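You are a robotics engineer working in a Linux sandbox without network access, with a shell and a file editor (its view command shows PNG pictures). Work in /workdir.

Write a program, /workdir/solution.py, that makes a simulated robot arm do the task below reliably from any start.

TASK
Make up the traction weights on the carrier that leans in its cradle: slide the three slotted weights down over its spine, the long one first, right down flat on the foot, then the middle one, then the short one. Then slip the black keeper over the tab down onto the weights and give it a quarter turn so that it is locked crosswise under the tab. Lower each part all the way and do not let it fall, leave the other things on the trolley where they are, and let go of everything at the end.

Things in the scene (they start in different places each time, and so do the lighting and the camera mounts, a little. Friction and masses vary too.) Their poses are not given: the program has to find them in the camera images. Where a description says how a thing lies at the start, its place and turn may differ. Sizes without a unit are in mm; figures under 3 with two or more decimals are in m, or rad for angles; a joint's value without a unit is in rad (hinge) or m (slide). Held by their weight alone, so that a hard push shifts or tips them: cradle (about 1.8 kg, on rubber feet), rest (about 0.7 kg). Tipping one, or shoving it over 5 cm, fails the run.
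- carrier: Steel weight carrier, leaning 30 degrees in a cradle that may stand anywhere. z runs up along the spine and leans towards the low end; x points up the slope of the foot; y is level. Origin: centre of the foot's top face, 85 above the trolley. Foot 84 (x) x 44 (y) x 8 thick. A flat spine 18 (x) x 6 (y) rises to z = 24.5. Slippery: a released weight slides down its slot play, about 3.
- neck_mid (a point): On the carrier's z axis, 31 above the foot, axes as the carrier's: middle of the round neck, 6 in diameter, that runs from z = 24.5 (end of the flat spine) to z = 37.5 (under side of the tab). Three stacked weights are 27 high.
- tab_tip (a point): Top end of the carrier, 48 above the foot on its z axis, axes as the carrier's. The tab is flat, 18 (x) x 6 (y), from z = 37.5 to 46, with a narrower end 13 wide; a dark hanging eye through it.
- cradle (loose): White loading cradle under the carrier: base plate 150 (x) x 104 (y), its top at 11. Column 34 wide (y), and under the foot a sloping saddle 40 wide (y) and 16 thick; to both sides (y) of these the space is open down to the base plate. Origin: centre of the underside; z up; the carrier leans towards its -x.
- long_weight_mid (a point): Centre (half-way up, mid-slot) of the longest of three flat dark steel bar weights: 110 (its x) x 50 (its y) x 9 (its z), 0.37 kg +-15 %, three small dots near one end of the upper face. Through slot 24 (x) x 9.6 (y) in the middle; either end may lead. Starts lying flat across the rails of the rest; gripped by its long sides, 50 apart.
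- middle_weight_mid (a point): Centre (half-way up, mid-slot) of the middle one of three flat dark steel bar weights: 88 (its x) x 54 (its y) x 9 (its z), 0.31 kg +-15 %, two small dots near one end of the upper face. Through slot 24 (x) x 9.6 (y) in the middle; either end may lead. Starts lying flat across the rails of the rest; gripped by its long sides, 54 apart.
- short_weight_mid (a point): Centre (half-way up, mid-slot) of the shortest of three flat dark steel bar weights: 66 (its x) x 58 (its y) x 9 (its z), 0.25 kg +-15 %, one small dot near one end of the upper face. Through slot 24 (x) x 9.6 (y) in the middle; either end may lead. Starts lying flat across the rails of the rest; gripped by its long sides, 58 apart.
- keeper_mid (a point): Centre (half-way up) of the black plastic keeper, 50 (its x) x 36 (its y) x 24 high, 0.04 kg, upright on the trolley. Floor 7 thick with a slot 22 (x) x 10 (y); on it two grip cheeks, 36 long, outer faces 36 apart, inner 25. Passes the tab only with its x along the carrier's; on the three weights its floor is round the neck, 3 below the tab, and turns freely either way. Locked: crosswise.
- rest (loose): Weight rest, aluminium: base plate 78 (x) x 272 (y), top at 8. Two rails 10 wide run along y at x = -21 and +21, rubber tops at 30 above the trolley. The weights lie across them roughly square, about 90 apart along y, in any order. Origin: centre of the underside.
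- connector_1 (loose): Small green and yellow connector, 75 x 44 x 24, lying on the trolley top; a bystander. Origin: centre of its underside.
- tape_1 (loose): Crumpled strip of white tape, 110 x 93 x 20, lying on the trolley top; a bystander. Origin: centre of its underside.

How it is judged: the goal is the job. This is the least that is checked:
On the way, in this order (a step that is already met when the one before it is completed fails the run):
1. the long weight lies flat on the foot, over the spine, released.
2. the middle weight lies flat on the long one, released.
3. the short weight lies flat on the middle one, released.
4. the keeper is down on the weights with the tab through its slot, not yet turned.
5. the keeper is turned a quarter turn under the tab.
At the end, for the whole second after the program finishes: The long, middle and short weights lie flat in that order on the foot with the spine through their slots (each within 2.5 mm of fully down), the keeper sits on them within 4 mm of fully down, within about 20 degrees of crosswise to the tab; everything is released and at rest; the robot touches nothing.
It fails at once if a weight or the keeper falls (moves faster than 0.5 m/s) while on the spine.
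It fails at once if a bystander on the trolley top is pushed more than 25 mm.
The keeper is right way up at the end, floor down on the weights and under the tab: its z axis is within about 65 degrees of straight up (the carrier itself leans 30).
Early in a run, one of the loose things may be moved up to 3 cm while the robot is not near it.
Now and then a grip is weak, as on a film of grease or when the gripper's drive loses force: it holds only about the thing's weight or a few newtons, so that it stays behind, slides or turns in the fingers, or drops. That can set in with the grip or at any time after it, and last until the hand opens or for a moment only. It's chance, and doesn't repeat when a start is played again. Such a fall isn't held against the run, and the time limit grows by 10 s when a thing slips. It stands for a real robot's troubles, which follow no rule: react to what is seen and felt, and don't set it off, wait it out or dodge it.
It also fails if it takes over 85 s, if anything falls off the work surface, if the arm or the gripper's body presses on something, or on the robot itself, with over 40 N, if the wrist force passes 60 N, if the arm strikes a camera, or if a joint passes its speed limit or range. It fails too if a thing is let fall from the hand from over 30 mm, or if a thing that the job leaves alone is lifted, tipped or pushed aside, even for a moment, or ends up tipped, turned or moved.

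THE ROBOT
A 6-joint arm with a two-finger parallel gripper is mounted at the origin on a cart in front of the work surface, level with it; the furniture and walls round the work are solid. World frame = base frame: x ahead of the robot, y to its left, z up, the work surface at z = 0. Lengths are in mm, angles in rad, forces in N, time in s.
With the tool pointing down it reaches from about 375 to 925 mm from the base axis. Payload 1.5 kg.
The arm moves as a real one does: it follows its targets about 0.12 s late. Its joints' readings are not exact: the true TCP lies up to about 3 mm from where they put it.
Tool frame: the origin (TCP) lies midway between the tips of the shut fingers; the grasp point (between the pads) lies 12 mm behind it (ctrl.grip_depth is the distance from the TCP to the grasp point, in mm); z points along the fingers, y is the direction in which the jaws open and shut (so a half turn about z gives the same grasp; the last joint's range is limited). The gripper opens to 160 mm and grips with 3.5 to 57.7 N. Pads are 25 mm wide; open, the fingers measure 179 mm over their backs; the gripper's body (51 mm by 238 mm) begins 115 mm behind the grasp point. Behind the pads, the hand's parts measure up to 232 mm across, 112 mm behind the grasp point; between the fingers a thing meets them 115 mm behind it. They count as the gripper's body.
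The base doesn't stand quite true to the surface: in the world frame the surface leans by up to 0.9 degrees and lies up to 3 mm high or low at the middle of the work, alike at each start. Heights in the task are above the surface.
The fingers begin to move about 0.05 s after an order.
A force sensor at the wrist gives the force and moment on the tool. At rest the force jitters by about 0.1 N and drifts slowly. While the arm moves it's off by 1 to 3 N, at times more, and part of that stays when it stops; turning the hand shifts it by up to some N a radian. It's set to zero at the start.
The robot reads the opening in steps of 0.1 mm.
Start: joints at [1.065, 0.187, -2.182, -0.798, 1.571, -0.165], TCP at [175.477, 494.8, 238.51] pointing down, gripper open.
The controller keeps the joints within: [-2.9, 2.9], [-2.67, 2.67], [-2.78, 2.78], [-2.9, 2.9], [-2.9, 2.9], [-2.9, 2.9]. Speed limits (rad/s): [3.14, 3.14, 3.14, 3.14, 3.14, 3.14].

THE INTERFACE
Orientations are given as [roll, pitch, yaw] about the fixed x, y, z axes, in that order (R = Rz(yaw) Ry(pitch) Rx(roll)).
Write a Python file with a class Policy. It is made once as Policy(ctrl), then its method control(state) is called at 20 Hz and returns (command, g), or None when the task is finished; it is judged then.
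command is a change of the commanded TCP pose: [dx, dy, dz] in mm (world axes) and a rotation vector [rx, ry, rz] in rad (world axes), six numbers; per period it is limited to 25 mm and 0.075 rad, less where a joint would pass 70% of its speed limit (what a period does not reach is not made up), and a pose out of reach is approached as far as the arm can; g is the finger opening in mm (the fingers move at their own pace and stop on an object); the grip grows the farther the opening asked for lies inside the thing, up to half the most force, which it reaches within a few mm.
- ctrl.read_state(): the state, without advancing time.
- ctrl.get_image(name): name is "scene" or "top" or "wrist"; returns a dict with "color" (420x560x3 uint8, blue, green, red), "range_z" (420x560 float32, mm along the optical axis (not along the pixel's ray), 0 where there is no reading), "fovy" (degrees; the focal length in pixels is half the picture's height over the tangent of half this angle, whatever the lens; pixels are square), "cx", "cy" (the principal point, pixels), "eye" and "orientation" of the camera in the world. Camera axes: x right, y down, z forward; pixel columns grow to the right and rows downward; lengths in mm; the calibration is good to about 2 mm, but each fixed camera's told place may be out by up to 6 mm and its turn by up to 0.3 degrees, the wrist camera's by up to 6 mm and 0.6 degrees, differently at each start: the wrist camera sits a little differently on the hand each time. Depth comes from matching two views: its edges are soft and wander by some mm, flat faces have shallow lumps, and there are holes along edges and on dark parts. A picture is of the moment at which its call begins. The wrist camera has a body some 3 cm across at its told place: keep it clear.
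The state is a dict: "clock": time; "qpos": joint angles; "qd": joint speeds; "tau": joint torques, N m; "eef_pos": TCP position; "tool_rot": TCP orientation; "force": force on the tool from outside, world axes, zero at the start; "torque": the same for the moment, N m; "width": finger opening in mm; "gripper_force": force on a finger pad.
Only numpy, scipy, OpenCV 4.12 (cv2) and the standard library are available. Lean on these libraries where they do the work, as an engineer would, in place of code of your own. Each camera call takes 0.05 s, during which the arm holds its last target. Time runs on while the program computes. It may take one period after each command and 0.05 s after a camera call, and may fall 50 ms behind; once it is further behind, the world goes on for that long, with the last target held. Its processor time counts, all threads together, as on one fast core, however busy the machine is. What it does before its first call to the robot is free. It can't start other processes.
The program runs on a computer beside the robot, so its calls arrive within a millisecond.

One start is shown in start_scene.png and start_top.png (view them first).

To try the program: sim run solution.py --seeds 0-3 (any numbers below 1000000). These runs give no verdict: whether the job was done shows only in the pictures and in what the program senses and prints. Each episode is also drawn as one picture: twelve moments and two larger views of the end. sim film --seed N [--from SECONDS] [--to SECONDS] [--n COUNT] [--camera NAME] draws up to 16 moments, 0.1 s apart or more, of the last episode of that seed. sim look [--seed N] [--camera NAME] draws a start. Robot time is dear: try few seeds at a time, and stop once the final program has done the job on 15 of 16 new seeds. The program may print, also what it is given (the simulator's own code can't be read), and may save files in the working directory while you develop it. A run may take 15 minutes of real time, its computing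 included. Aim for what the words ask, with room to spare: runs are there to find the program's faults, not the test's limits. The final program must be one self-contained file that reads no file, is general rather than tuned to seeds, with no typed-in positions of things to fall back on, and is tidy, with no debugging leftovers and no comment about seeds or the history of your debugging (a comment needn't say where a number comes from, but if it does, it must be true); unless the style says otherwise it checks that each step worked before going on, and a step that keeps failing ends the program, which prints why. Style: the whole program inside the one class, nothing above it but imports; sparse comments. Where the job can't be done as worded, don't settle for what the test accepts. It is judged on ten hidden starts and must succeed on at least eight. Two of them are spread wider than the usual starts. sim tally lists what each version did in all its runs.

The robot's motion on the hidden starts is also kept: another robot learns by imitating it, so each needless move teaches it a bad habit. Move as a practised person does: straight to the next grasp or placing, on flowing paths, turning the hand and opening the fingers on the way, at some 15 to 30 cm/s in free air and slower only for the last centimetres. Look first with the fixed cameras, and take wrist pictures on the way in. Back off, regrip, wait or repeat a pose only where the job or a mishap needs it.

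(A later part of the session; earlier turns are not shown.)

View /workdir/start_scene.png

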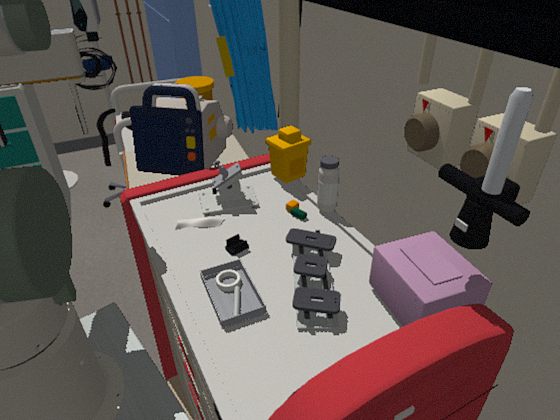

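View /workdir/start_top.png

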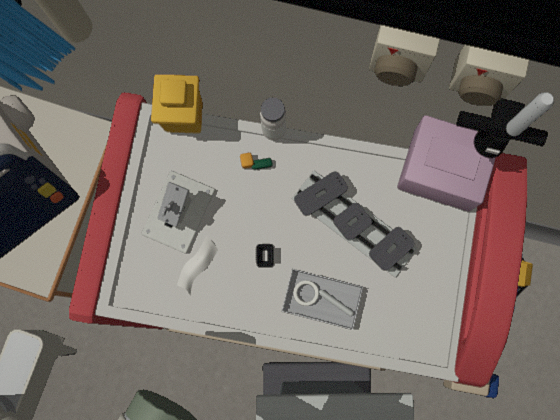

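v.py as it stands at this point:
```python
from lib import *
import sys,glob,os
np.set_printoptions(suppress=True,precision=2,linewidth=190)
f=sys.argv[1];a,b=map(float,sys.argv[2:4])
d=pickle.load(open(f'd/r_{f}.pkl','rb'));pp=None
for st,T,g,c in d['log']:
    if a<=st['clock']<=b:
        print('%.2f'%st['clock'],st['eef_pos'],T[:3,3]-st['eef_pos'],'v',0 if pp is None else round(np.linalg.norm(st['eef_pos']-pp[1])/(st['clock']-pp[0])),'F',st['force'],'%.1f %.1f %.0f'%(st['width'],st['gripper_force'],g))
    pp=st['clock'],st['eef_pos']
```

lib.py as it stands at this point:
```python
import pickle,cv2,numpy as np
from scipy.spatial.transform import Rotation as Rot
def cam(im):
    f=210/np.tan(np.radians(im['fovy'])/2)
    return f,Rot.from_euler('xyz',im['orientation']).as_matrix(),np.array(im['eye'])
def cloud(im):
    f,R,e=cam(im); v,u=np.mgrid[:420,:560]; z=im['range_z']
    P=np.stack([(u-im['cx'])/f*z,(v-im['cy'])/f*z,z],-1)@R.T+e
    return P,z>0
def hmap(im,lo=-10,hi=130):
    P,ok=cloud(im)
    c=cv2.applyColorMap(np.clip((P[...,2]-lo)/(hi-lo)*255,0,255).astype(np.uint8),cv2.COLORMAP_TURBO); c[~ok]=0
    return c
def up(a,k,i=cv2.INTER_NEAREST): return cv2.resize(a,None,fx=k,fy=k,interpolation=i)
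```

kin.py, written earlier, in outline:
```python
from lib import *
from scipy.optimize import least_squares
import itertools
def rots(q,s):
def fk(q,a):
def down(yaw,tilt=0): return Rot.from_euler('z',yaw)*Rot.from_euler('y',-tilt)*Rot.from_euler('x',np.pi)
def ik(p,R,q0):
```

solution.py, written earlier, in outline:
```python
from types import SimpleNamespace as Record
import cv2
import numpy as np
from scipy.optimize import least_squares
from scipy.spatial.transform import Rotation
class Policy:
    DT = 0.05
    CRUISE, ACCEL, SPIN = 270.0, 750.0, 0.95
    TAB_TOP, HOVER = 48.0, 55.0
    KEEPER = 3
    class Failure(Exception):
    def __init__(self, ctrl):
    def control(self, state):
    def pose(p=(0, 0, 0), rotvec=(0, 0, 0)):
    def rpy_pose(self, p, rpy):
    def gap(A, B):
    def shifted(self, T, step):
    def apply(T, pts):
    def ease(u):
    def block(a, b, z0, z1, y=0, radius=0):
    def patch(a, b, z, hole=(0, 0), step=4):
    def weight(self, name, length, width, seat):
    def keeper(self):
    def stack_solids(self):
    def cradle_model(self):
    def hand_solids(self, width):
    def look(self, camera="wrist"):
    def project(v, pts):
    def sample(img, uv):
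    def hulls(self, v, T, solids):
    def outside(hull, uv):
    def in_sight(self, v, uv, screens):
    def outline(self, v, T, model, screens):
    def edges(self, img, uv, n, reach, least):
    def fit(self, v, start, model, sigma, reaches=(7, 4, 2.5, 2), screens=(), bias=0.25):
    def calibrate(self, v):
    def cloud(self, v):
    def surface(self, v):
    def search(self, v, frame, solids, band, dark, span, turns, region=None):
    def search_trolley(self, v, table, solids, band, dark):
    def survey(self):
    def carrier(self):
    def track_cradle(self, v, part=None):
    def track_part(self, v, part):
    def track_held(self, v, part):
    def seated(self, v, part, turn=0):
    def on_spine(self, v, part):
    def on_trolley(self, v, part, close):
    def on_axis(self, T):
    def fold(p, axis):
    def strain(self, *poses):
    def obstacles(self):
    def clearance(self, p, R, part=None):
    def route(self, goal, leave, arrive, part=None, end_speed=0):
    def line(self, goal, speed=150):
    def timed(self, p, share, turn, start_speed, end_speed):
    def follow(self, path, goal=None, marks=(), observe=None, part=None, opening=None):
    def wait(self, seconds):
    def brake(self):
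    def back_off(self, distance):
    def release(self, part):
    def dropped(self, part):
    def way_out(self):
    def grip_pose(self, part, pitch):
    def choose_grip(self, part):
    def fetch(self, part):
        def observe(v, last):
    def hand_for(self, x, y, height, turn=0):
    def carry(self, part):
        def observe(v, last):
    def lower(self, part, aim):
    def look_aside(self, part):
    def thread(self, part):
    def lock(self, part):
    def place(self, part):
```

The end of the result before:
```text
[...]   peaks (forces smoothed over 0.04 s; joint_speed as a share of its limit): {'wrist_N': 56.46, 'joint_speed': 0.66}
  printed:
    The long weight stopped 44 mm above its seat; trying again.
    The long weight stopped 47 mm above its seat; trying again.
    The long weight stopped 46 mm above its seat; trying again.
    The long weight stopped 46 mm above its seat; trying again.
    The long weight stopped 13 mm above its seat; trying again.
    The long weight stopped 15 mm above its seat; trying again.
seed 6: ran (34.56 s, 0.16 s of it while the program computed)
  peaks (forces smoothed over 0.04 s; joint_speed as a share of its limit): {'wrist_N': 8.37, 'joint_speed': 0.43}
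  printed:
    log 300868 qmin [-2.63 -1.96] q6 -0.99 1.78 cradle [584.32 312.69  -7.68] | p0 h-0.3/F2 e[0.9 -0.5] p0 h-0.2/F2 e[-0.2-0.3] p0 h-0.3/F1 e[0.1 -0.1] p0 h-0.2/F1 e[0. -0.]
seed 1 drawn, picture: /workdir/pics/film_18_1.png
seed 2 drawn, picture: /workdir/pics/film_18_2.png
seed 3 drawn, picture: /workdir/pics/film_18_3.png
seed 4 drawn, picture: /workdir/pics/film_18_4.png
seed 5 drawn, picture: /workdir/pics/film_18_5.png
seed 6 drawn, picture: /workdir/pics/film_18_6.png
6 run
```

```bash
cd /workdir; sim film --seed 3 --from 5 --to 8.1 --n 12; head -22 d/r_316149.txt; head -22 d/r_302768.txt; tail -12 d/r_302768.txt; ls -t pics | head -3
```

View /workdir/pics/film_18_3.png

View /workdir/pics/film_18_5.png

```text
picture: /workdir/pics/part_0_3.png
  0.00 grip long weight [573.31  21.63  24.31  -0.35   0.98 -69.  ] pitch 0.0
  0.00 follow T 3.38 L 681.99 w 160.01 gf 0.0
  0.00 cpu 0.27
  2.83 part True ['0.99/174', '0.97/158'] im 2 [576.1   18.92  26.92  -0.62   0.97 -63.82] hand [-99. -27.  80.]
  3.23 part True ['1.00/166'] im 3 [576.25  18.42  26.96  -0.56   0.64 -63.93] hand [-16.  -4.  48.]
  3.77   -> None
  3.98 follow T 2.28 L 319.68 w 49.72 gf 28.84
  4.83 held True ['1.00/113'] im 4 [-0.08  0.02 -0.98  0.03  0.38  0.05] on carrier [ -53.96 -182.74   67.24  -21.98    8.37  -60.07]
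  4.83 cradle False ['0.00/0', '0.10/6'] im 4 meas [-26.19 -34.    18.08 -12.43  -2.52 -21.77] est [577.38 263.45 124.17   1.08 -29.55  14.47] doubt 100.05 hand [ -54. -183.   68.]
  5.47 held True ['1.00/113'] im 5 [-0.07  0.04 -0.99 -0.03  0.37  0.11] on carrier [-23.84 -95.7   87.98  -9.24   6.66 -28.17]
  5.47 cradle False ['0.06/9', '0.05/9'] im 5 meas [  8.9  -14.77  -2.36   9.13  -1.19  15.94] est [577.38 263.45 124.17   1.08 -29.55  14.47] doubt 100.05 hand [-24. -96.  89.]
  6.08 held True ['1.00/113'] im 6 [-0.03  0.1  -1.   -0.19  0.39 -0.17] on carrier [ -1.98 -11.87  79.15  -0.78   0.74  -2.7 ]
  6.42   -> None
  6.53 lower 58.09 F [2.84 1.51 8.55]
  6.53 held True ['1.00/115'] im 7 [-0.57  0.06 -0.78 -0.37  3.3  -0.36] on carrier [ 2.43 -0.89 58.3  -0.35  2.34 -0.25]
  6.53 follow T 0.2 L 1.44 w 49.72 gf 28.89
  6.62   -> met an obstacle
  6.62 follow T 0.88 L 86.45 w 49.72 gf 28.85
  7.53   -> None
  7.72 held True ['1.00/115'] im 8 [-0.74  0.06 -0.72 -0.22  3.25 -0.19] on carrier [-14.87 -84.44  65.15   0.16  -0.08   0.21]
  7.72 cradle True ['0.12/17', '0.91/60'] im 8 meas [-15.07 -23.03  11.88  -1.2    0.11  -1.79] est [565.07 236.34 126.69   0.89 -29.39  12.42] doubt 0.33 hand [  3. -62.  53.]
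  7.83 held True ['1.00/115'] im 9 [-0.73  0.05 -0.74 -0.3   3.14 -0.2 ] on carrier [  2.07 -61.61  52.05   1.27  -0.35   1.98]
  0.00 grip long weight [479.68 -13.49  36.13   0.07   0.9  -42.  ] pitch 0.0
  0.00 follow T 3.03 L 654.0 w 160.01 gf 0.0
  0.00 cpu 0.25
  2.43 part True ['0.90/154', '0.93/145'] im 2 [476.43 -16.46  27.87   0.37   1.04 -42.65] hand [-94.  32.  91.]
  2.78 part True ['0.94/151'] im 3 [477.12 -16.08  28.41   0.25   0.71 -42.34] hand [-23.   7.  56.]
  3.38   -> None
  3.63 follow T 2.05 L 397.18 w 49.72 gf 28.77
  4.63 held True ['0.97/108'] im 4 [-1.68 -0.96 -1.02  0.08  0.39 -0.46] on carrier [ -41.72 -201.04   71.22  -10.8    14.69  -28.53]
  4.63 cradle True ['0.28/27', '0.99/93'] im 4 meas [-16.41   1.26   2.1   -2.13  -0.06  -4.38] est [501.76 305.83 130.03   1.1  -29.33  -2.17] doubt 4.89 hand [  -9. -204.   62.]
  5.03 held True ['1.00/111'] im 5 [-1.7  -0.9  -1.11  0.27  0.19 -0.38] on carrier [ -11.13 -112.23   79.97   -3.86    8.07  -12.56]
  5.03 cradle True ['0.88/147'] im 5 meas [-1.64 -1.97 -0.21  0.17  0.27  0.17] est [500.53 304.11 129.11   1.17 -29.09  -1.99] doubt 0.53 hand [  -8. -110.   81.]
  5.48 held True ['1.00/111'] im 6 [-1.72 -0.9  -1.05  0.09  0.36 -0.65] on carrier [ -3.13 -17.77  78.45  -0.41   1.27  -1.7 ]
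  5.88   -> None
  8.13 lower -0.68 F [1.39 2.2  7.63]
  8.13 held True ['0.92/95'] im 7 [-1.88 -1.   -1.04 -0.    0.41 -0.6 ] on carrier [ 0.61 -0.04 -0.68 -0.08 -0.11  0.04]
  8.33 seated True ['0.94/132'] im 8 [-4.79 -0.29 -0.65 -0.25 -0.05  0.28]
  8.33 cradle True ['0.85/72'] im 8 meas [-1.84 -1.72 -0.6  -0.08  0.17 -0.28] est [499.18 302.45 127.67   1.24 -28.91  -2.3 ] doubt 0.11 hand [5. 3. 2.]
  8.33 grip middle weight [449.29 -96.31  35.52   0.16   0.88 -36.  ] pitch 0.0
  8.33 follow T 2.61 L 518.93 w 61.92 gf 0.0
 10.13 part True ['0.93/123'] im 9 [441.03 -95.88  27.29   0.61   0.95 -40.91] hand [-59.  89.  95.]
 10.53 part True ['0.88/111'] im 10 [441.77 -96.16  28.08   0.39   0.88 -41.05] hand [-11.  16.  57.]
 11.13   -> None
 26.43 follow T 1.59 L 279.01 w 35.82 gf 28.83
 26.98 held True ['1.00/80'] im 25 [ -0.5   -0.83 -12.38   0.9   -0.53  -0.94] on carrier [ -44.82 -173.41   -0.24    8.1    26.05   14.72]
 26.98 cradle True ['0.94/131'] im 25 meas [ 2.44  1.78  0.08 -0.23 -0.34 -0.06] est [499.34 302.76 127.88   1.26 -28.95  -2.36] doubt 0.15 hand [ -39. -173.   11.]
 27.38 held True ['1.00/78'] im 26 [ -0.44  -0.83 -12.4    1.    -0.29  -0.9 ] on carrier [ -20.16 -101.65   54.41    3.34   15.18    7.67]
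 27.38 cradle True ['0.90/120'] im 26 meas [ 1.15  0.61  0.08  0.21 -0.26  0.26] est [499.61 302.91 128.05   1.28 -29.02  -2.27] doubt 0.11 hand [ -17. -101.   66.]
 27.83 held True ['0.99/79'] im 27 [ -0.49  -0.88 -12.37   0.83  -0.76  -0.92] on carrier [ -2.91 -14.56  78.4    0.28   1.33   0.93]
 28.18   -> None
 29.33 lower 29.73 F [ 2.83  0.95 12.2 ]
 29.33 held True ['1.00/48'] im 28 [ -2.63  -0.67 -14.16   0.69   2.93  -1.02] on carrier [-1.56  0.73 27.95 -0.04  3.52 -0.17]
 31.43 seated True ['0.99/98'] im 29 [-0.95 -0.19 27.03  0.76  0.57 90.2 ]
 31.43 follow T 0.59 L 40.0 w 47.91 gf 0.0
 32.08   -> None
part_0_3.png
film_18_6.png
film_18_5.png
```

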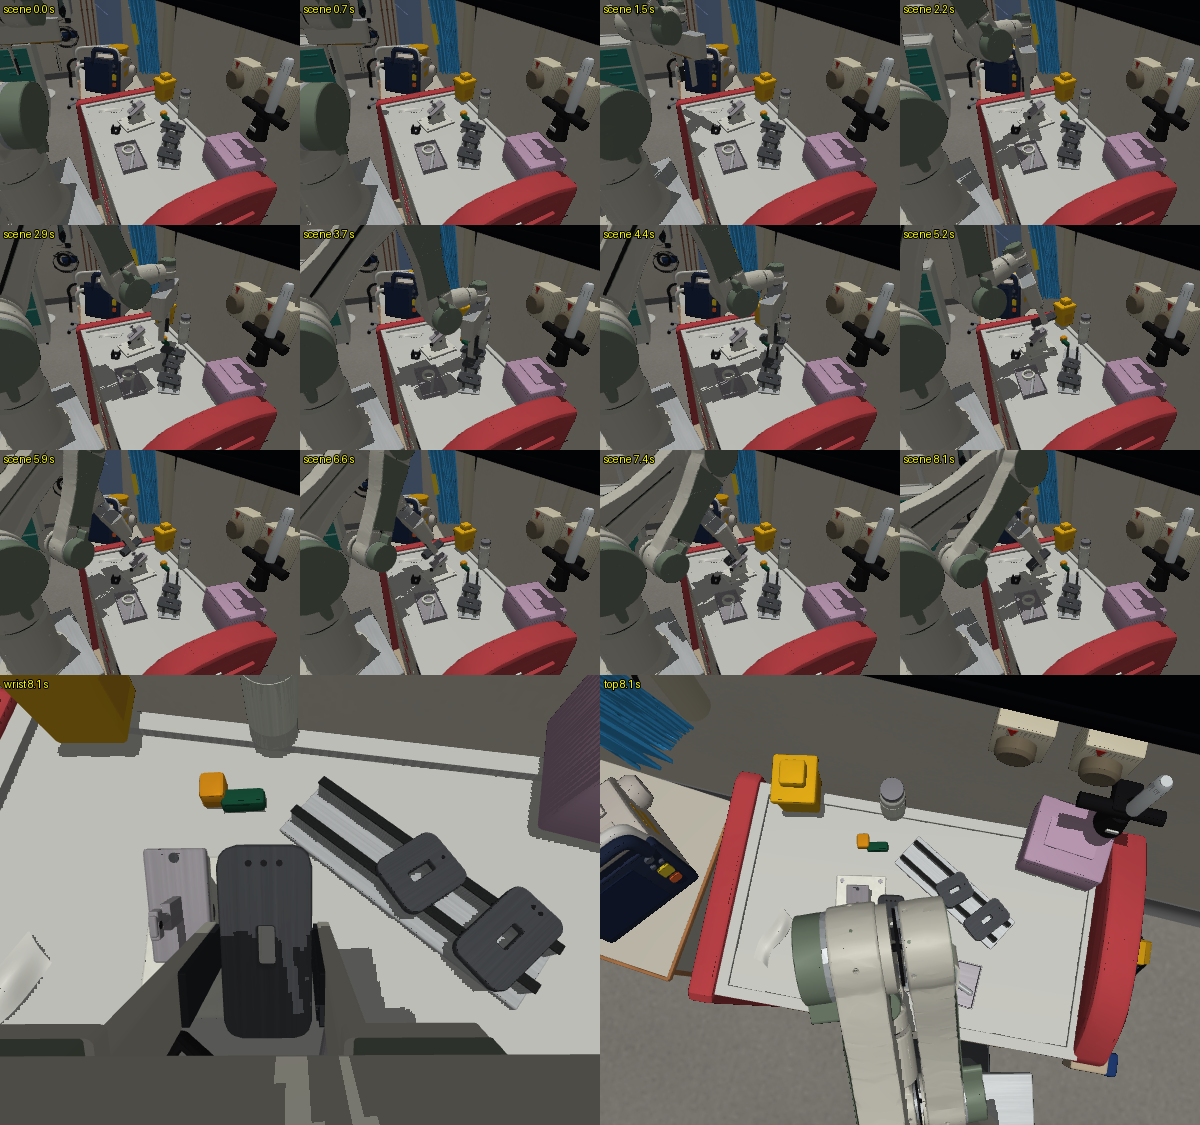

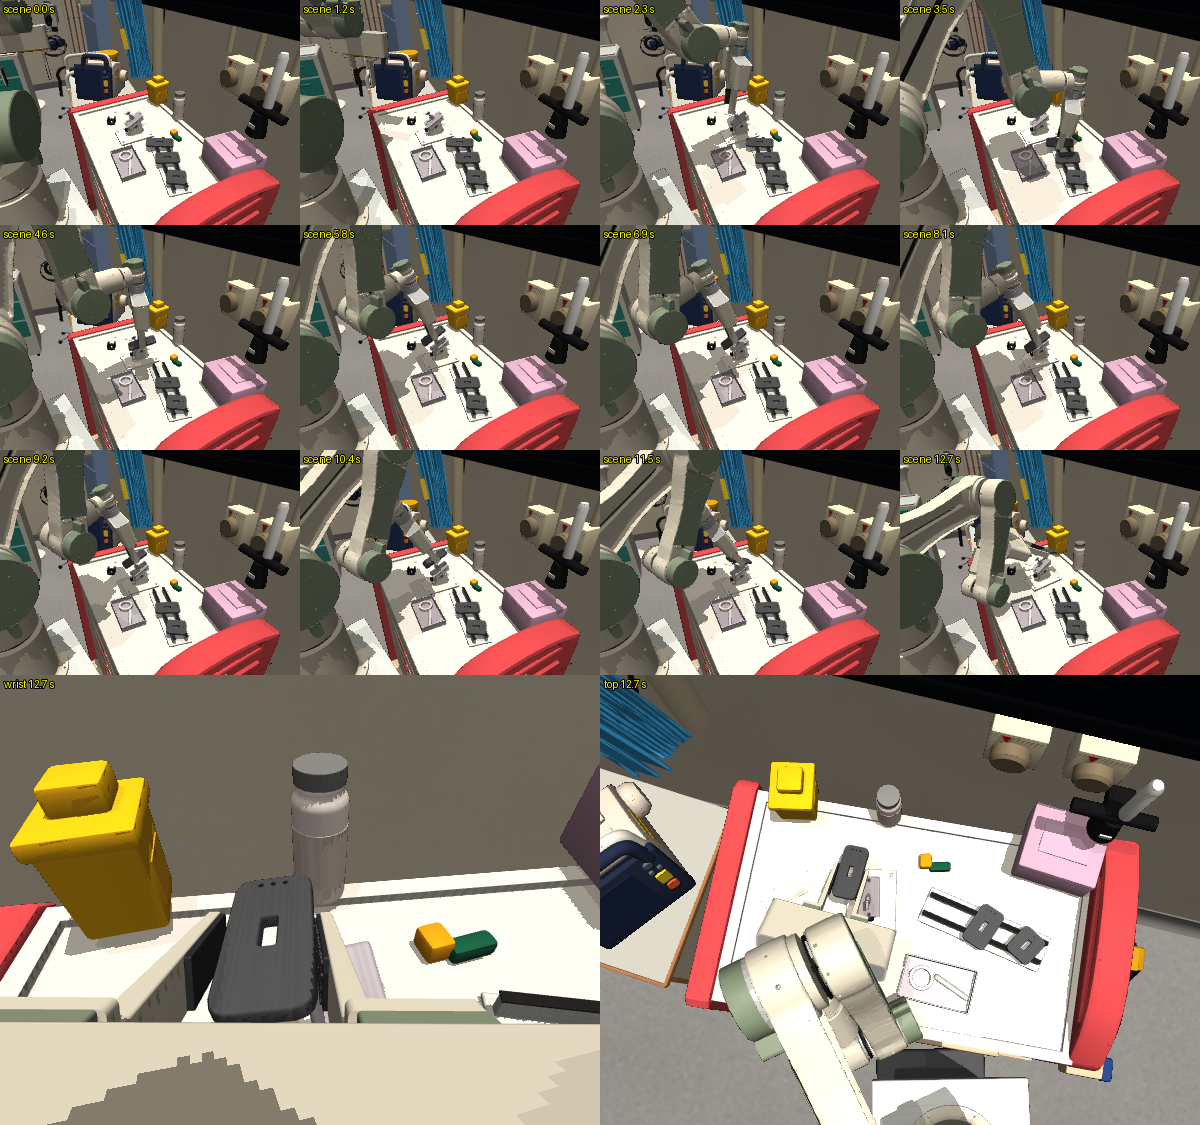

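```bash
cd /workdir; python3 v.py 302768 27.7 29.5; grep -h "cradle\|seated" d/r_318297.txt d/r_300868.txt | cut -c1-190; cat > v2.py <<'E'
from lib import *
d=pickle.load(open('d/seed3.pkl','rb'));P,ok=cloud(d['scene']);Q=P[ok];r=np.hypot(Q[:,0],Q[:,1])
for z in range(20,440,30):
    k=(abs(Q[:,2]-z)<5)&(r<220)
    if k.any():print(z,np.percentile(r[k],[10,50,90]).round())
from kin import *
for x,y,yaw in[(493,204,3),(475,185,3),(470,204,3)]:
  R=down(np.radians(yaw),np.pi/6);M=R.as_matrix()
  for off in([0,0,55],[-15,85,65]):
    q,c=ik(np.array([x,y,85])+M@(np.array(off)*[1,1,-1]),R,[.5,.69,-2.43,-1.88,1.14,.89]);print(x,y,off,q,fk(q,a)[2][1])
E
python3 v2.py
```

```text
27.73 [474.12 272.56 163.46] [ 5.46 23.82 -1.14] v 216 F [-1.12  1.71 -0.13] 35.8 28.8 24
27.78 [475.14 281.83 164.37] [ 6.75 18.34 -4.72] v 187 F [-0.96  0.24  0.16] 35.8 28.8 24
27.83 [476.72 289.32 164.18] [ 7.41 13.12 -7.62] v 153 F [-1.85 -0.21 -0.19] 35.8 28.8 24
27.93 [480.06 299.35 160.46] [ 6.    4.11 -6.93] v 112 F [-0.75  1.93 -1.73] 35.8 28.8 24
27.98 [481.62 300.32 159.07] [ 5.98  3.44 -8.15] v 46 F [-0.74 -0.66 -0.5 ] 35.8 28.8 24
28.03 [483.79 301.84 157.6 ] [ 5.17  2.05 -9.07] v 60 F [-0.29  0.02  0.14] 35.8 28.8 24
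28.08 [485.71 302.64 154.83] [ 4.34  1.25 -8.22] v 69 F [-0.6  -0.13 -0.24] 35.8 28.8 24
28.13 [487.36 303.22 151.96] [ 3.42  0.67 -6.67] v 67 F [-0.32 -0.3  -0.49] 35.8 28.8 24
28.18 [488.63 303.5  149.32] [ 2.89  0.45 -5.33] v 59 F [-0.77 -0.24 -0.44] 35.8 28.8 24
28.23 [489.77 303.35 147.06] [ 2.39  0.66 -4.22] v 51 F [ 0.   -0.59 -0.63] 35.8 28.8 24
28.28 [490.56 303.36 145.36] [ 2.17  0.7  -3.5 ] v 37 F [-0.59 -0.66 -0.72] 35.9 12.2 24
28.33 [491.34 303.48 144.19] [ 1.87  0.63 -3.19] v 28 F [-0.55 -0.39 -0.38] 35.9 3.9 24
28.38 [492.06 303.6  143.19] [ 1.56  0.54 -2.94] v 25 F [-0.32 -0.15 -0.41] 35.7 28.9 24
28.43 [492.64 303.76 142.23] [ 1.38  0.39 -2.74] v 23 F [-0.2  -0.26 -0.58] 35.7 28.8 24
28.48 [493.14 303.9  141.38] [ 1.28  0.26 -2.64] v 20 F [-0.17  0.03 -0.39] 35.7 28.8 24
28.53 [493.57 304.01 140.58] [ 1.26  0.14 -2.59] v 18 F [-0.25 -0.32 -0.44] 35.7 28.9 24
28.58 [493.96 304.1  139.84] [ 1.26  0.03 -2.59] v 17 F [-0.23 -0.36 -0.44] 35.7 28.8 24
28.63 [494.36 304.16 139.09] [ 1.27 -0.04 -2.59] v 17 F [-0.03 -0.3  -0.42] 35.7 28.8 24
28.68 [494.76 304.17 138.32] [ 1.28 -0.08 -2.57] v 17 F [ 0.04 -0.5  -0.46] 35.7 28.8 24
28.73 [495.15 304.17 137.53] [ 1.3  -0.1  -2.53] v 18 F [ 0.06 -0.43 -0.3 ] 35.7 28.9 24
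28.78 [495.56 304.15 136.75] [ 1.45 -0.1  -2.75] v 18 F [-0.21 -0.29 -0.18] 35.7 28.8 24
28.83 [495.97 304.12 135.96] [ 1.83 -0.09 -3.39] v 18 F [-0.22 -0.22 -0.05] 35.7 28.9 24
28.88 [496.42 304.12 135.19] [ 2.46 -0.1  -4.57] v 18 F [-0.49 -0.05 -0.34] 35.7 28.8 24
28.93 [497.02 304.16 134.29] [ 3.06 -0.15 -5.86] v 22 F [-0.67 -0.11 -0.44] 35.7 28.8 24
28.98 [497.84 304.2  133.04] [ 3.27 -0.21 -6.5 ] v 30 F [-0.48 -0.08  0.18] 35.7 28.8 24
29.03 [498.87 304.2  131.25] [ 3.05 -0.23 -6.22] v 41 F [-0.7  -0.45 -0.41] 35.7 28.8 24
29.08 [499.95 304.1  128.99] [ 2.63 -0.14 -5.17] v 50 F [-0.13 -0.76 -0.52] 35.7 28.8 24
29.13 [500.9  303.93 126.71] [ 2.24  0.03 -3.85] v 49 F [-0.1  -0.51 -0.6 ] 35.7 28.8 24
29.18 [501.69 303.82 124.84] [ 1.91  0.16 -2.72] v 41 F [-0.43 -0.47 -0.38] 35.7 28.8 24
29.23 [502.35 303.77 123.47] [ 1.64  0.24 -1.95] v 30 F [-1.02 -0.72  0.25] 35.7 28.8 24
29.28 [502.95 304.06 123.36] [-0.13 -0.06  0.27] v 13 F [-6.66 -1.27  5.28] 35.7 28.9 24
29.33 [503.59 304.5  123.49] [-1.67 -0.5  -0.05] v 16 F [-8.96 -1.07  8.9 ] 35.7 28.9 24
29.43 [503.82 304.62 123.97] [-1.93 -0.61 -0.42] v 5 F [-2.9   0.09  1.41] 35.7 28.8 24
29.48 [506.29 303.81 127.73] [-4.44  0.23 -4.06] v 91 F [ 7.07 -1.76 -4.34] 35.7 28.9 24
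  4.77 cradle True ['0.17/16', '1.00/65'] im 4 meas [-10.8   14.67   9.42   0.88   0.06   0.68] est [556.93 337.46 127.64   1.12 -29.27  -2.58] doubt 5.5 hand [   2. -221.   55.]
  5.17 cradle True ['0.77/132'] im 5 meas [-0.39 -1.41 -0.22  0.13  0.12  0.3 ] est [556.68 336.22 127.28   1.08 -29.17  -2.27] doubt 0.62 hand [  -2. -116.   80.]
  8.47 seated True ['1.00/132'] im 8 [-3.33  0.36 -0.62 -0.41 -0.01  0.22]
  8.47 cradle True ['0.82/60'] im 8 meas [-0.49  0.25 -0.6  -0.3   0.12  0.13] est [556.56 336.46 126.57   0.73 -29.06  -2.12] doubt 0.11 hand [3. 0. 2.]
 11.87 cradle True ['1.00/52'] im 11 meas [ 0.88  1.42  1.03  0.29 -0.08  0.05] est [556.57 336.5  126.61   0.73 -29.06  -2.12] doubt 0.16 hand [  11. -207.   33.]
 12.32 cradle False ['0.83/45'] im 12 meas [ 0.23 -0.27  0.65  0.54 -0.03  0.34] est [556.57 336.5  126.61   0.73 -29.06  -2.12] doubt 0.16 hand [   9. -105.   71.]
 15.32 seated True ['0.94/117'] im 15 [-2.52  0.45  8.87 -0.22 -0.01  0.11]
 15.32 cradle True ['0.85/58'] im 15 meas [-0.23  0.11  0.02 -0.13 -0.01 -0.12] est [556.38 336.6  126.53   0.68 -29.07  -2.25] doubt 0.11 hand [ 3.  0. 11.]
 18.32 cradle False ['0.97/29'] im 18 meas [1.18 0.27 0.79 0.32 0.06 0.4 ] est [556.38 336.6  126.53   0.68 -29.07  -2.25] doubt 0.16 hand [  33. -183.  -14.]
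 18.77 cradle False ['0.89/40'] im 19 meas [ 0.6  -0.    0.43  0.07  0.02  0.05] est [556.38 336.6  126.53   0.68 -29.07  -2.25] doubt 0.16 hand [ 25. -99.  52.]
 21.67 seated True ['0.98/104'] im 22 [-2.54  0.33 17.83 -0.47 -0.27  0.39]
 21.67 cradle False ['0.83/48'] im 22 meas [ 0.39 -0.09 -0.02  0.11  0.02 -0.2 ] est [556.38 336.6  126.53   0.68 -29.07  -2.25] doubt 1.16 hand [ 6.  0. 23.]
 24.42 cradle True ['0.97/73'] im 25 meas [ 0.91  0.37 -0.54 -0.21 -0.08 -0.58] est [556.59 336.67 126.52   0.7  -29.09  -2.38] doubt 0.98 hand [-193.  -23.   84.]
 24.82 cradle True ['0.92/141'] im 26 meas [ 0.04  0.02  0.01  0.25 -0.15 -0.13] est [556.61 336.68 126.54   0.89 -29.17  -2.46] doubt 0.42 hand [-108.  -15.  113.]
 29.22 seated True ['1.00/100'] im 29 [-1.46 -0.53 26.98 -0.22  0.6  91.09]
  5.61 cradle True ['0.21/35', '0.83/131'] im 4 meas [-24.17 -10.6   13.18   0.62   0.55   1.06] est [562.96 317.72 128.61   0.53 -28.88  -8.1 ] doubt 4.75 hand [ -19. -188.   83.]
  6.01 cradle True ['0.76/126'] im 5 meas [-0.39 -2.5   0.03 -0.37  0.11 -0.06] est [562.33 315.54 128.44   0.22 -28.78  -8.15] doubt 0.48 hand [ -18. -102.   90.]
  9.26 seated True ['0.97/143'] im 8 [-2.09  0.51 -0.45 -0.25 -0.25  0.18]
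  9.26 cradle True ['0.91/72'] im 8 meas [ 0.93 -0.58 -0.34 -0.05  0.02  0.24] est [563.17 314.87 128.57   0.05 -28.77  -7.9 ] doubt 0.08 hand [ 2. -0.  2.]
 13.41 cradle True ['0.97/98'] im 11 meas [-2.    2.9   1.27  0.24 -0.13 -0.26] est [563.12 314.95 128.58   0.06 -28.77  -7.91] doubt 0.13 hand [ -29. -205.   76.]
 13.81 cradle True ['0.86/64'] im 12 meas [-1.63  1.12  0.61  0.2  -0.09  0.34] est [562.88 315.16 128.54   0.06 -28.78  -7.84] doubt 0.11 hand [ -15. -113.   86.]
 16.81 seated True ['0.97/130'] im 15 [-2.61  0.54  8.75 -0.39 -0.25  0.04]
 16.81 cradle True ['0.86/64'] im 15 meas [-0.2  -0.32 -0.14  0.1  -0.12  0.27] est [562.74 314.88 128.34   0.02 -28.89  -7.57] doubt 0.11 hand [ 3. -1. 11.]
 20.26 cradle True ['1.00/65'] im 18 meas [-1.22  2.88  1.45  0.13 -0.09 -0.5 ] est [562.7  314.97 128.36   0.03 -28.89  -7.58] doubt 0.15 hand [ -21. -204.   54.]
 20.66 cradle True ['0.91/72'] im 19 meas [-0.26  0.53  0.51  0.29  0.12  0.07] est [562.62 315.07 128.42   0.08 -28.87  -7.57] doubt 0.13 hand [  -9. -115.   78.]
 23.46 seated True ['0.93/138'] im 22 [-2.44  0.26 17.72 -0.92 -0.69  0.08]
 23.46 cradle True ['0.83/63'] im 22 meas [ 0.09 -0.09 -0.15 -0.13 -0.11 -0.17] est [562.75 314.98 128.34   0.05 -28.97  -7.75] doubt 0.11 hand [ 2. -1. 20.]
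 27.16 cradle False ['1.00/49'] im 25 meas [-0.25  2.52  0.98  0.06 -0.23 -0.79] est [562.75 314.98 128.34   0.05 -28.97  -7.75] doubt 0.16 hand [-106. -150.   57.]
 27.96 cradle True ['0.84/76'] im 26 meas [ 0.36  1.72 -0.19  0.23  0.26  0.04] est [562.91 315.38 128.34   0.1  -28.91  -7.73] doubt 0.12 hand [-53. -82.  94.]
 32.61 seated True ['0.99/102'] im 29 [-2.72 -0.81 27.1   0.38  1.6  89.92]
20 [72. 74. 76.]
50 [72. 73. 74.]
80 [72. 74. 75.]
110 [72. 73. 75.]
140 [72. 73. 75.]
170 [58. 73. 75.]
200 [65. 68. 69.]
230 [66. 67. 69.]
260 [42. 57. 68.]
290 [ 79.  92. 103.]
320 [ 89.  97. 111.]
350 [ 89. 100. 112.]
380 [ 89.  97. 105.]
410 [60. 77. 90.]
493 204 [0, 0, 55] [ 0.309  1.02  -2.644 -2.602  1.444  0.223] [[182.662  58.304 270.267]]
493 204 [-15, 85, 65] [ 0.073  1.202 -2.782 -2.937  1.561  0.018] [[142.569  10.411 268.877]]
475 185 [0, 0, 55] [ 0.273  1.099 -2.716 -2.757  1.461  0.192] [[160.148  44.779 269.589]]
475 185 [-15, 85, 65] [ 0.014  1.347 -2.852 -3.152  1.59  -0.033] [[119.022   1.684 268.917]]
470 204 [0, 0, 55] [ 0.329  1.076 -2.703 -2.715  1.434  0.241] [[162.202  55.357 270.684]]
470 204 [-15, 85, 65] [ 0.078  1.337 -2.848 -3.137  1.558  0.023] [[120.121   9.448 268.887]]
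```

```bash
cd /workdir; cat > t5.py <<'E'
import pickle,numpy as np,glob,cv2
from solution import Policy,Record,Rotation
np.set_printoptions(suppress=True,precision=2,linewidth=200)
class C:
    def read_state(s):return s.st
    def get_image(s,n):return s.im
c=C();p=Policy(c)
def view(st,im): c.st,c.im=st,im;p.mount=None;return p.look()
def model(w,xb,faces=True):
    y=w/2+1.37
    F=[]
    for s in(-1,1):
        F+=[(x,s*w/2,z,0,-s,0) for x in(-6,0,6) for z in range(-60,-8,4)]
        F+=[(x,s*(w/2+3),z,0,-s,0) for x in(-6,0,6) for z in range(-110,-76,4)]
    F+=[(xb,y,z,1,0,0) for y in range(-20,60,3) for z in(-142,-146,-150)]
    return Record(solids=[p.block(11.3,1.2,-68.2,-1.5,s*y) for s in(-1,1)],rims=[],faces=np.array(F,float) if faces else [],noise=(.5,0))
for f in sorted(glob.glob('d/r_*.pkl')):
    d=pickle.load(open(f,'rb'));print(f)
    W=[i for i in d['ims'] if i[0]=='wrist' and i[1]['gripper_force']<1]
    for n,st,im in W[:5]:
        v=view(st,im);b=Record(**{**vars(v),'z':np.full_like(v.z,1e3)})
        r=p.fit(b,v.hand,model(v.width,0,False),[4,4,4,.005,.005,.005],(14,10,6,3,2,2),bias=0)
        D=p.gap(np.eye(4),np.linalg.solve(v.hand,r.T))*[1,1,1,57.3,57.3,57.3]
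        q=p.apply(np.linalg.inv(r.T),p.cloud(v));k=(q[:,2]<-141)&(q[:,2]>-152)&(q[:,0]>15)
        pl=np.linalg.lstsq(np.c_[q[k,1],q[k,2]+146,np.ones(k.sum())],q[k,0],rcond=None)[0]*[57.3,57.3,1]
        o=[]
        for s in(-1,1):
            k=(abs(q[:,1]-s*v.width/2)<2)&(abs(q[:,0])<7)&(q[:,2]>-60)&(q[:,2]<-10);o.append(np.median(q[k,1])-s*v.width/2)
        print('  w%.0f'%v.width,D,round(r.score,2),'body',pl,'pads',np.array(o))
E
python3 t5.py
```

```text
d/r_300868.pkl
  w160 [-1.01  2.59 -3.06  0.18 -0.15  0.46] 0.89 body [ 0.6  -2.37 24.2 ] pads [-1.13 -1.13]
  w67 [-1.16  1.83 -0.07  0.41 -0.13  0.95] 0.8 body [ 1.08 -1.59 24.3 ] pads [-0.64 -1.1 ]
  w67 [-0.85  1.33 -5.68  0.23 -0.28 -0.49] 0.91 body [-0.34 -3.34 23.85] pads [ 0.01 -0.32]
  w62 [-1.26  1.76  0.54  0.41 -0.06  0.94] 0.76 body [ 1.09 -1.8  24.54] pads [-0.54 -1.03]
  w71 [-0.76  1.49 -5.83  0.08 -0.35 -0.35] 0.97 body [-0.2  -3.32 23.57] pads [-0.12 -0.4 ]
d/r_302768.pkl
  w160 [-4.11 -0.13  1.39 -0.55 -0.06 -0.52] 0.9 body [-0.78 -2.46 23.41] pads [0.99 1.11]
  w67 [-4.48  0.87 -0.06 -0.29 -0.15  0.02] 1.0 body [-0.25 -2.87 23.59] pads [-0.15 -0.26]
  w67 [-4.48  0.91 -0.11 -0.33 -0.03  0.14] 0.99 body [-0.12 -3.14 23.92] pads [-0.16 -0.23]
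  w62 [-5.24  0.63  1.26 -0.25 -0.09  0.09] 0.94 body [-0.19 -2.62 24.48] pads [ 0.19 -0.17]
  w71 [-4.37  0.9  -0.12 -0.32 -0.09 -0.03] 0.99 body [-0.31 -2.72 23.66] pads [-0.2  -0.23]
d/r_316149.pkl
  w160 [-2.8  -4.39 -1.89  0.07 -0.22 -0.29] 0.99 body [-0.14 -2.71 23.96] pads [ 0.24 -0.11]
  w67 [-2.94 -4.39 -1.92  0.09 -0.4  -0.24] 0.99 body [-0.08 -2.64 23.65] pads [ 0.16 -0.34]
  w67 [-2.91 -4.41 -1.92  0.09 -0.34 -0.3 ] 1.0 body [-0.11 -2.38 23.7 ] pads [ 0.17 -0.37]
  w62 [-2.77 -4.29 -2.07  0.03 -0.28 -0.26] 0.99 body [-0.08 -2.56 23.76] pads [ 0.01 -0.22]
  w71 [-2.78 -4.41 -2.02  0.11 -0.29 -0.27] 0.97 body [-0.13 -2.51 23.74] pads [ 0.04 -0.53]
d/r_316427.pkl
  w160 [-3.61  1.17 -2.74  0.26 -0.18 -0.34] 0.99 body [-0.23 -3.43 23.94] pads [0.08 0.24]
  w67 [-3.71  1.2  -2.8   0.38 -0.19 -0.35] 0.97 body [-0.21 -3.7  24.03] pads [ 0.17 -0.24]
  w67 [-3.71  1.22 -2.79  0.36 -0.2  -0.41] 0.95 body [-0.27 -3.89 24.  ] pads [ 0.09 -0.2 ]
  w67 [-3.73  1.22 -2.75  0.35 -0.22 -0.37] 0.99 body [-0.21 -3.54 23.97] pads [ 0.12 -0.17]
  w67 [-3.69  1.22 -2.74  0.35 -0.17 -0.43] 0.89 body [-0.29 -3.39 24.05] pads [ 0.01 -0.34]
d/r_318297.pkl
  w160 [ 0.96 -0.25  3.42 -0.03 -0.23 -0.47] 0.98 body [-0.16 -0.91 23.83] pads [0.08 0.  ]
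  w67 [ 0.89 -0.22  3.18  0.04 -0.31 -0.39] 1.0 body [-0.09 -0.84 23.7 ] pads [ 0.09 -0.35]
  w67 [ 0.94 -0.22  3.19  0.04 -0.26 -0.4 ] 0.98 body [-0.09 -0.96 23.78] pads [ 0.07 -0.24]
  w62 [ 1.09 -0.18  3.09  0.06 -0.26 -0.31] 0.92 body [-0.01 -0.92 23.64] pads [-0.1  -0.46]
  w71 [ 1.   -0.19  3.15  0.02 -0.33 -0.4 ] 1.0 body [-0.11 -0.72 23.56] pads [ 0.05 -0.31]
```

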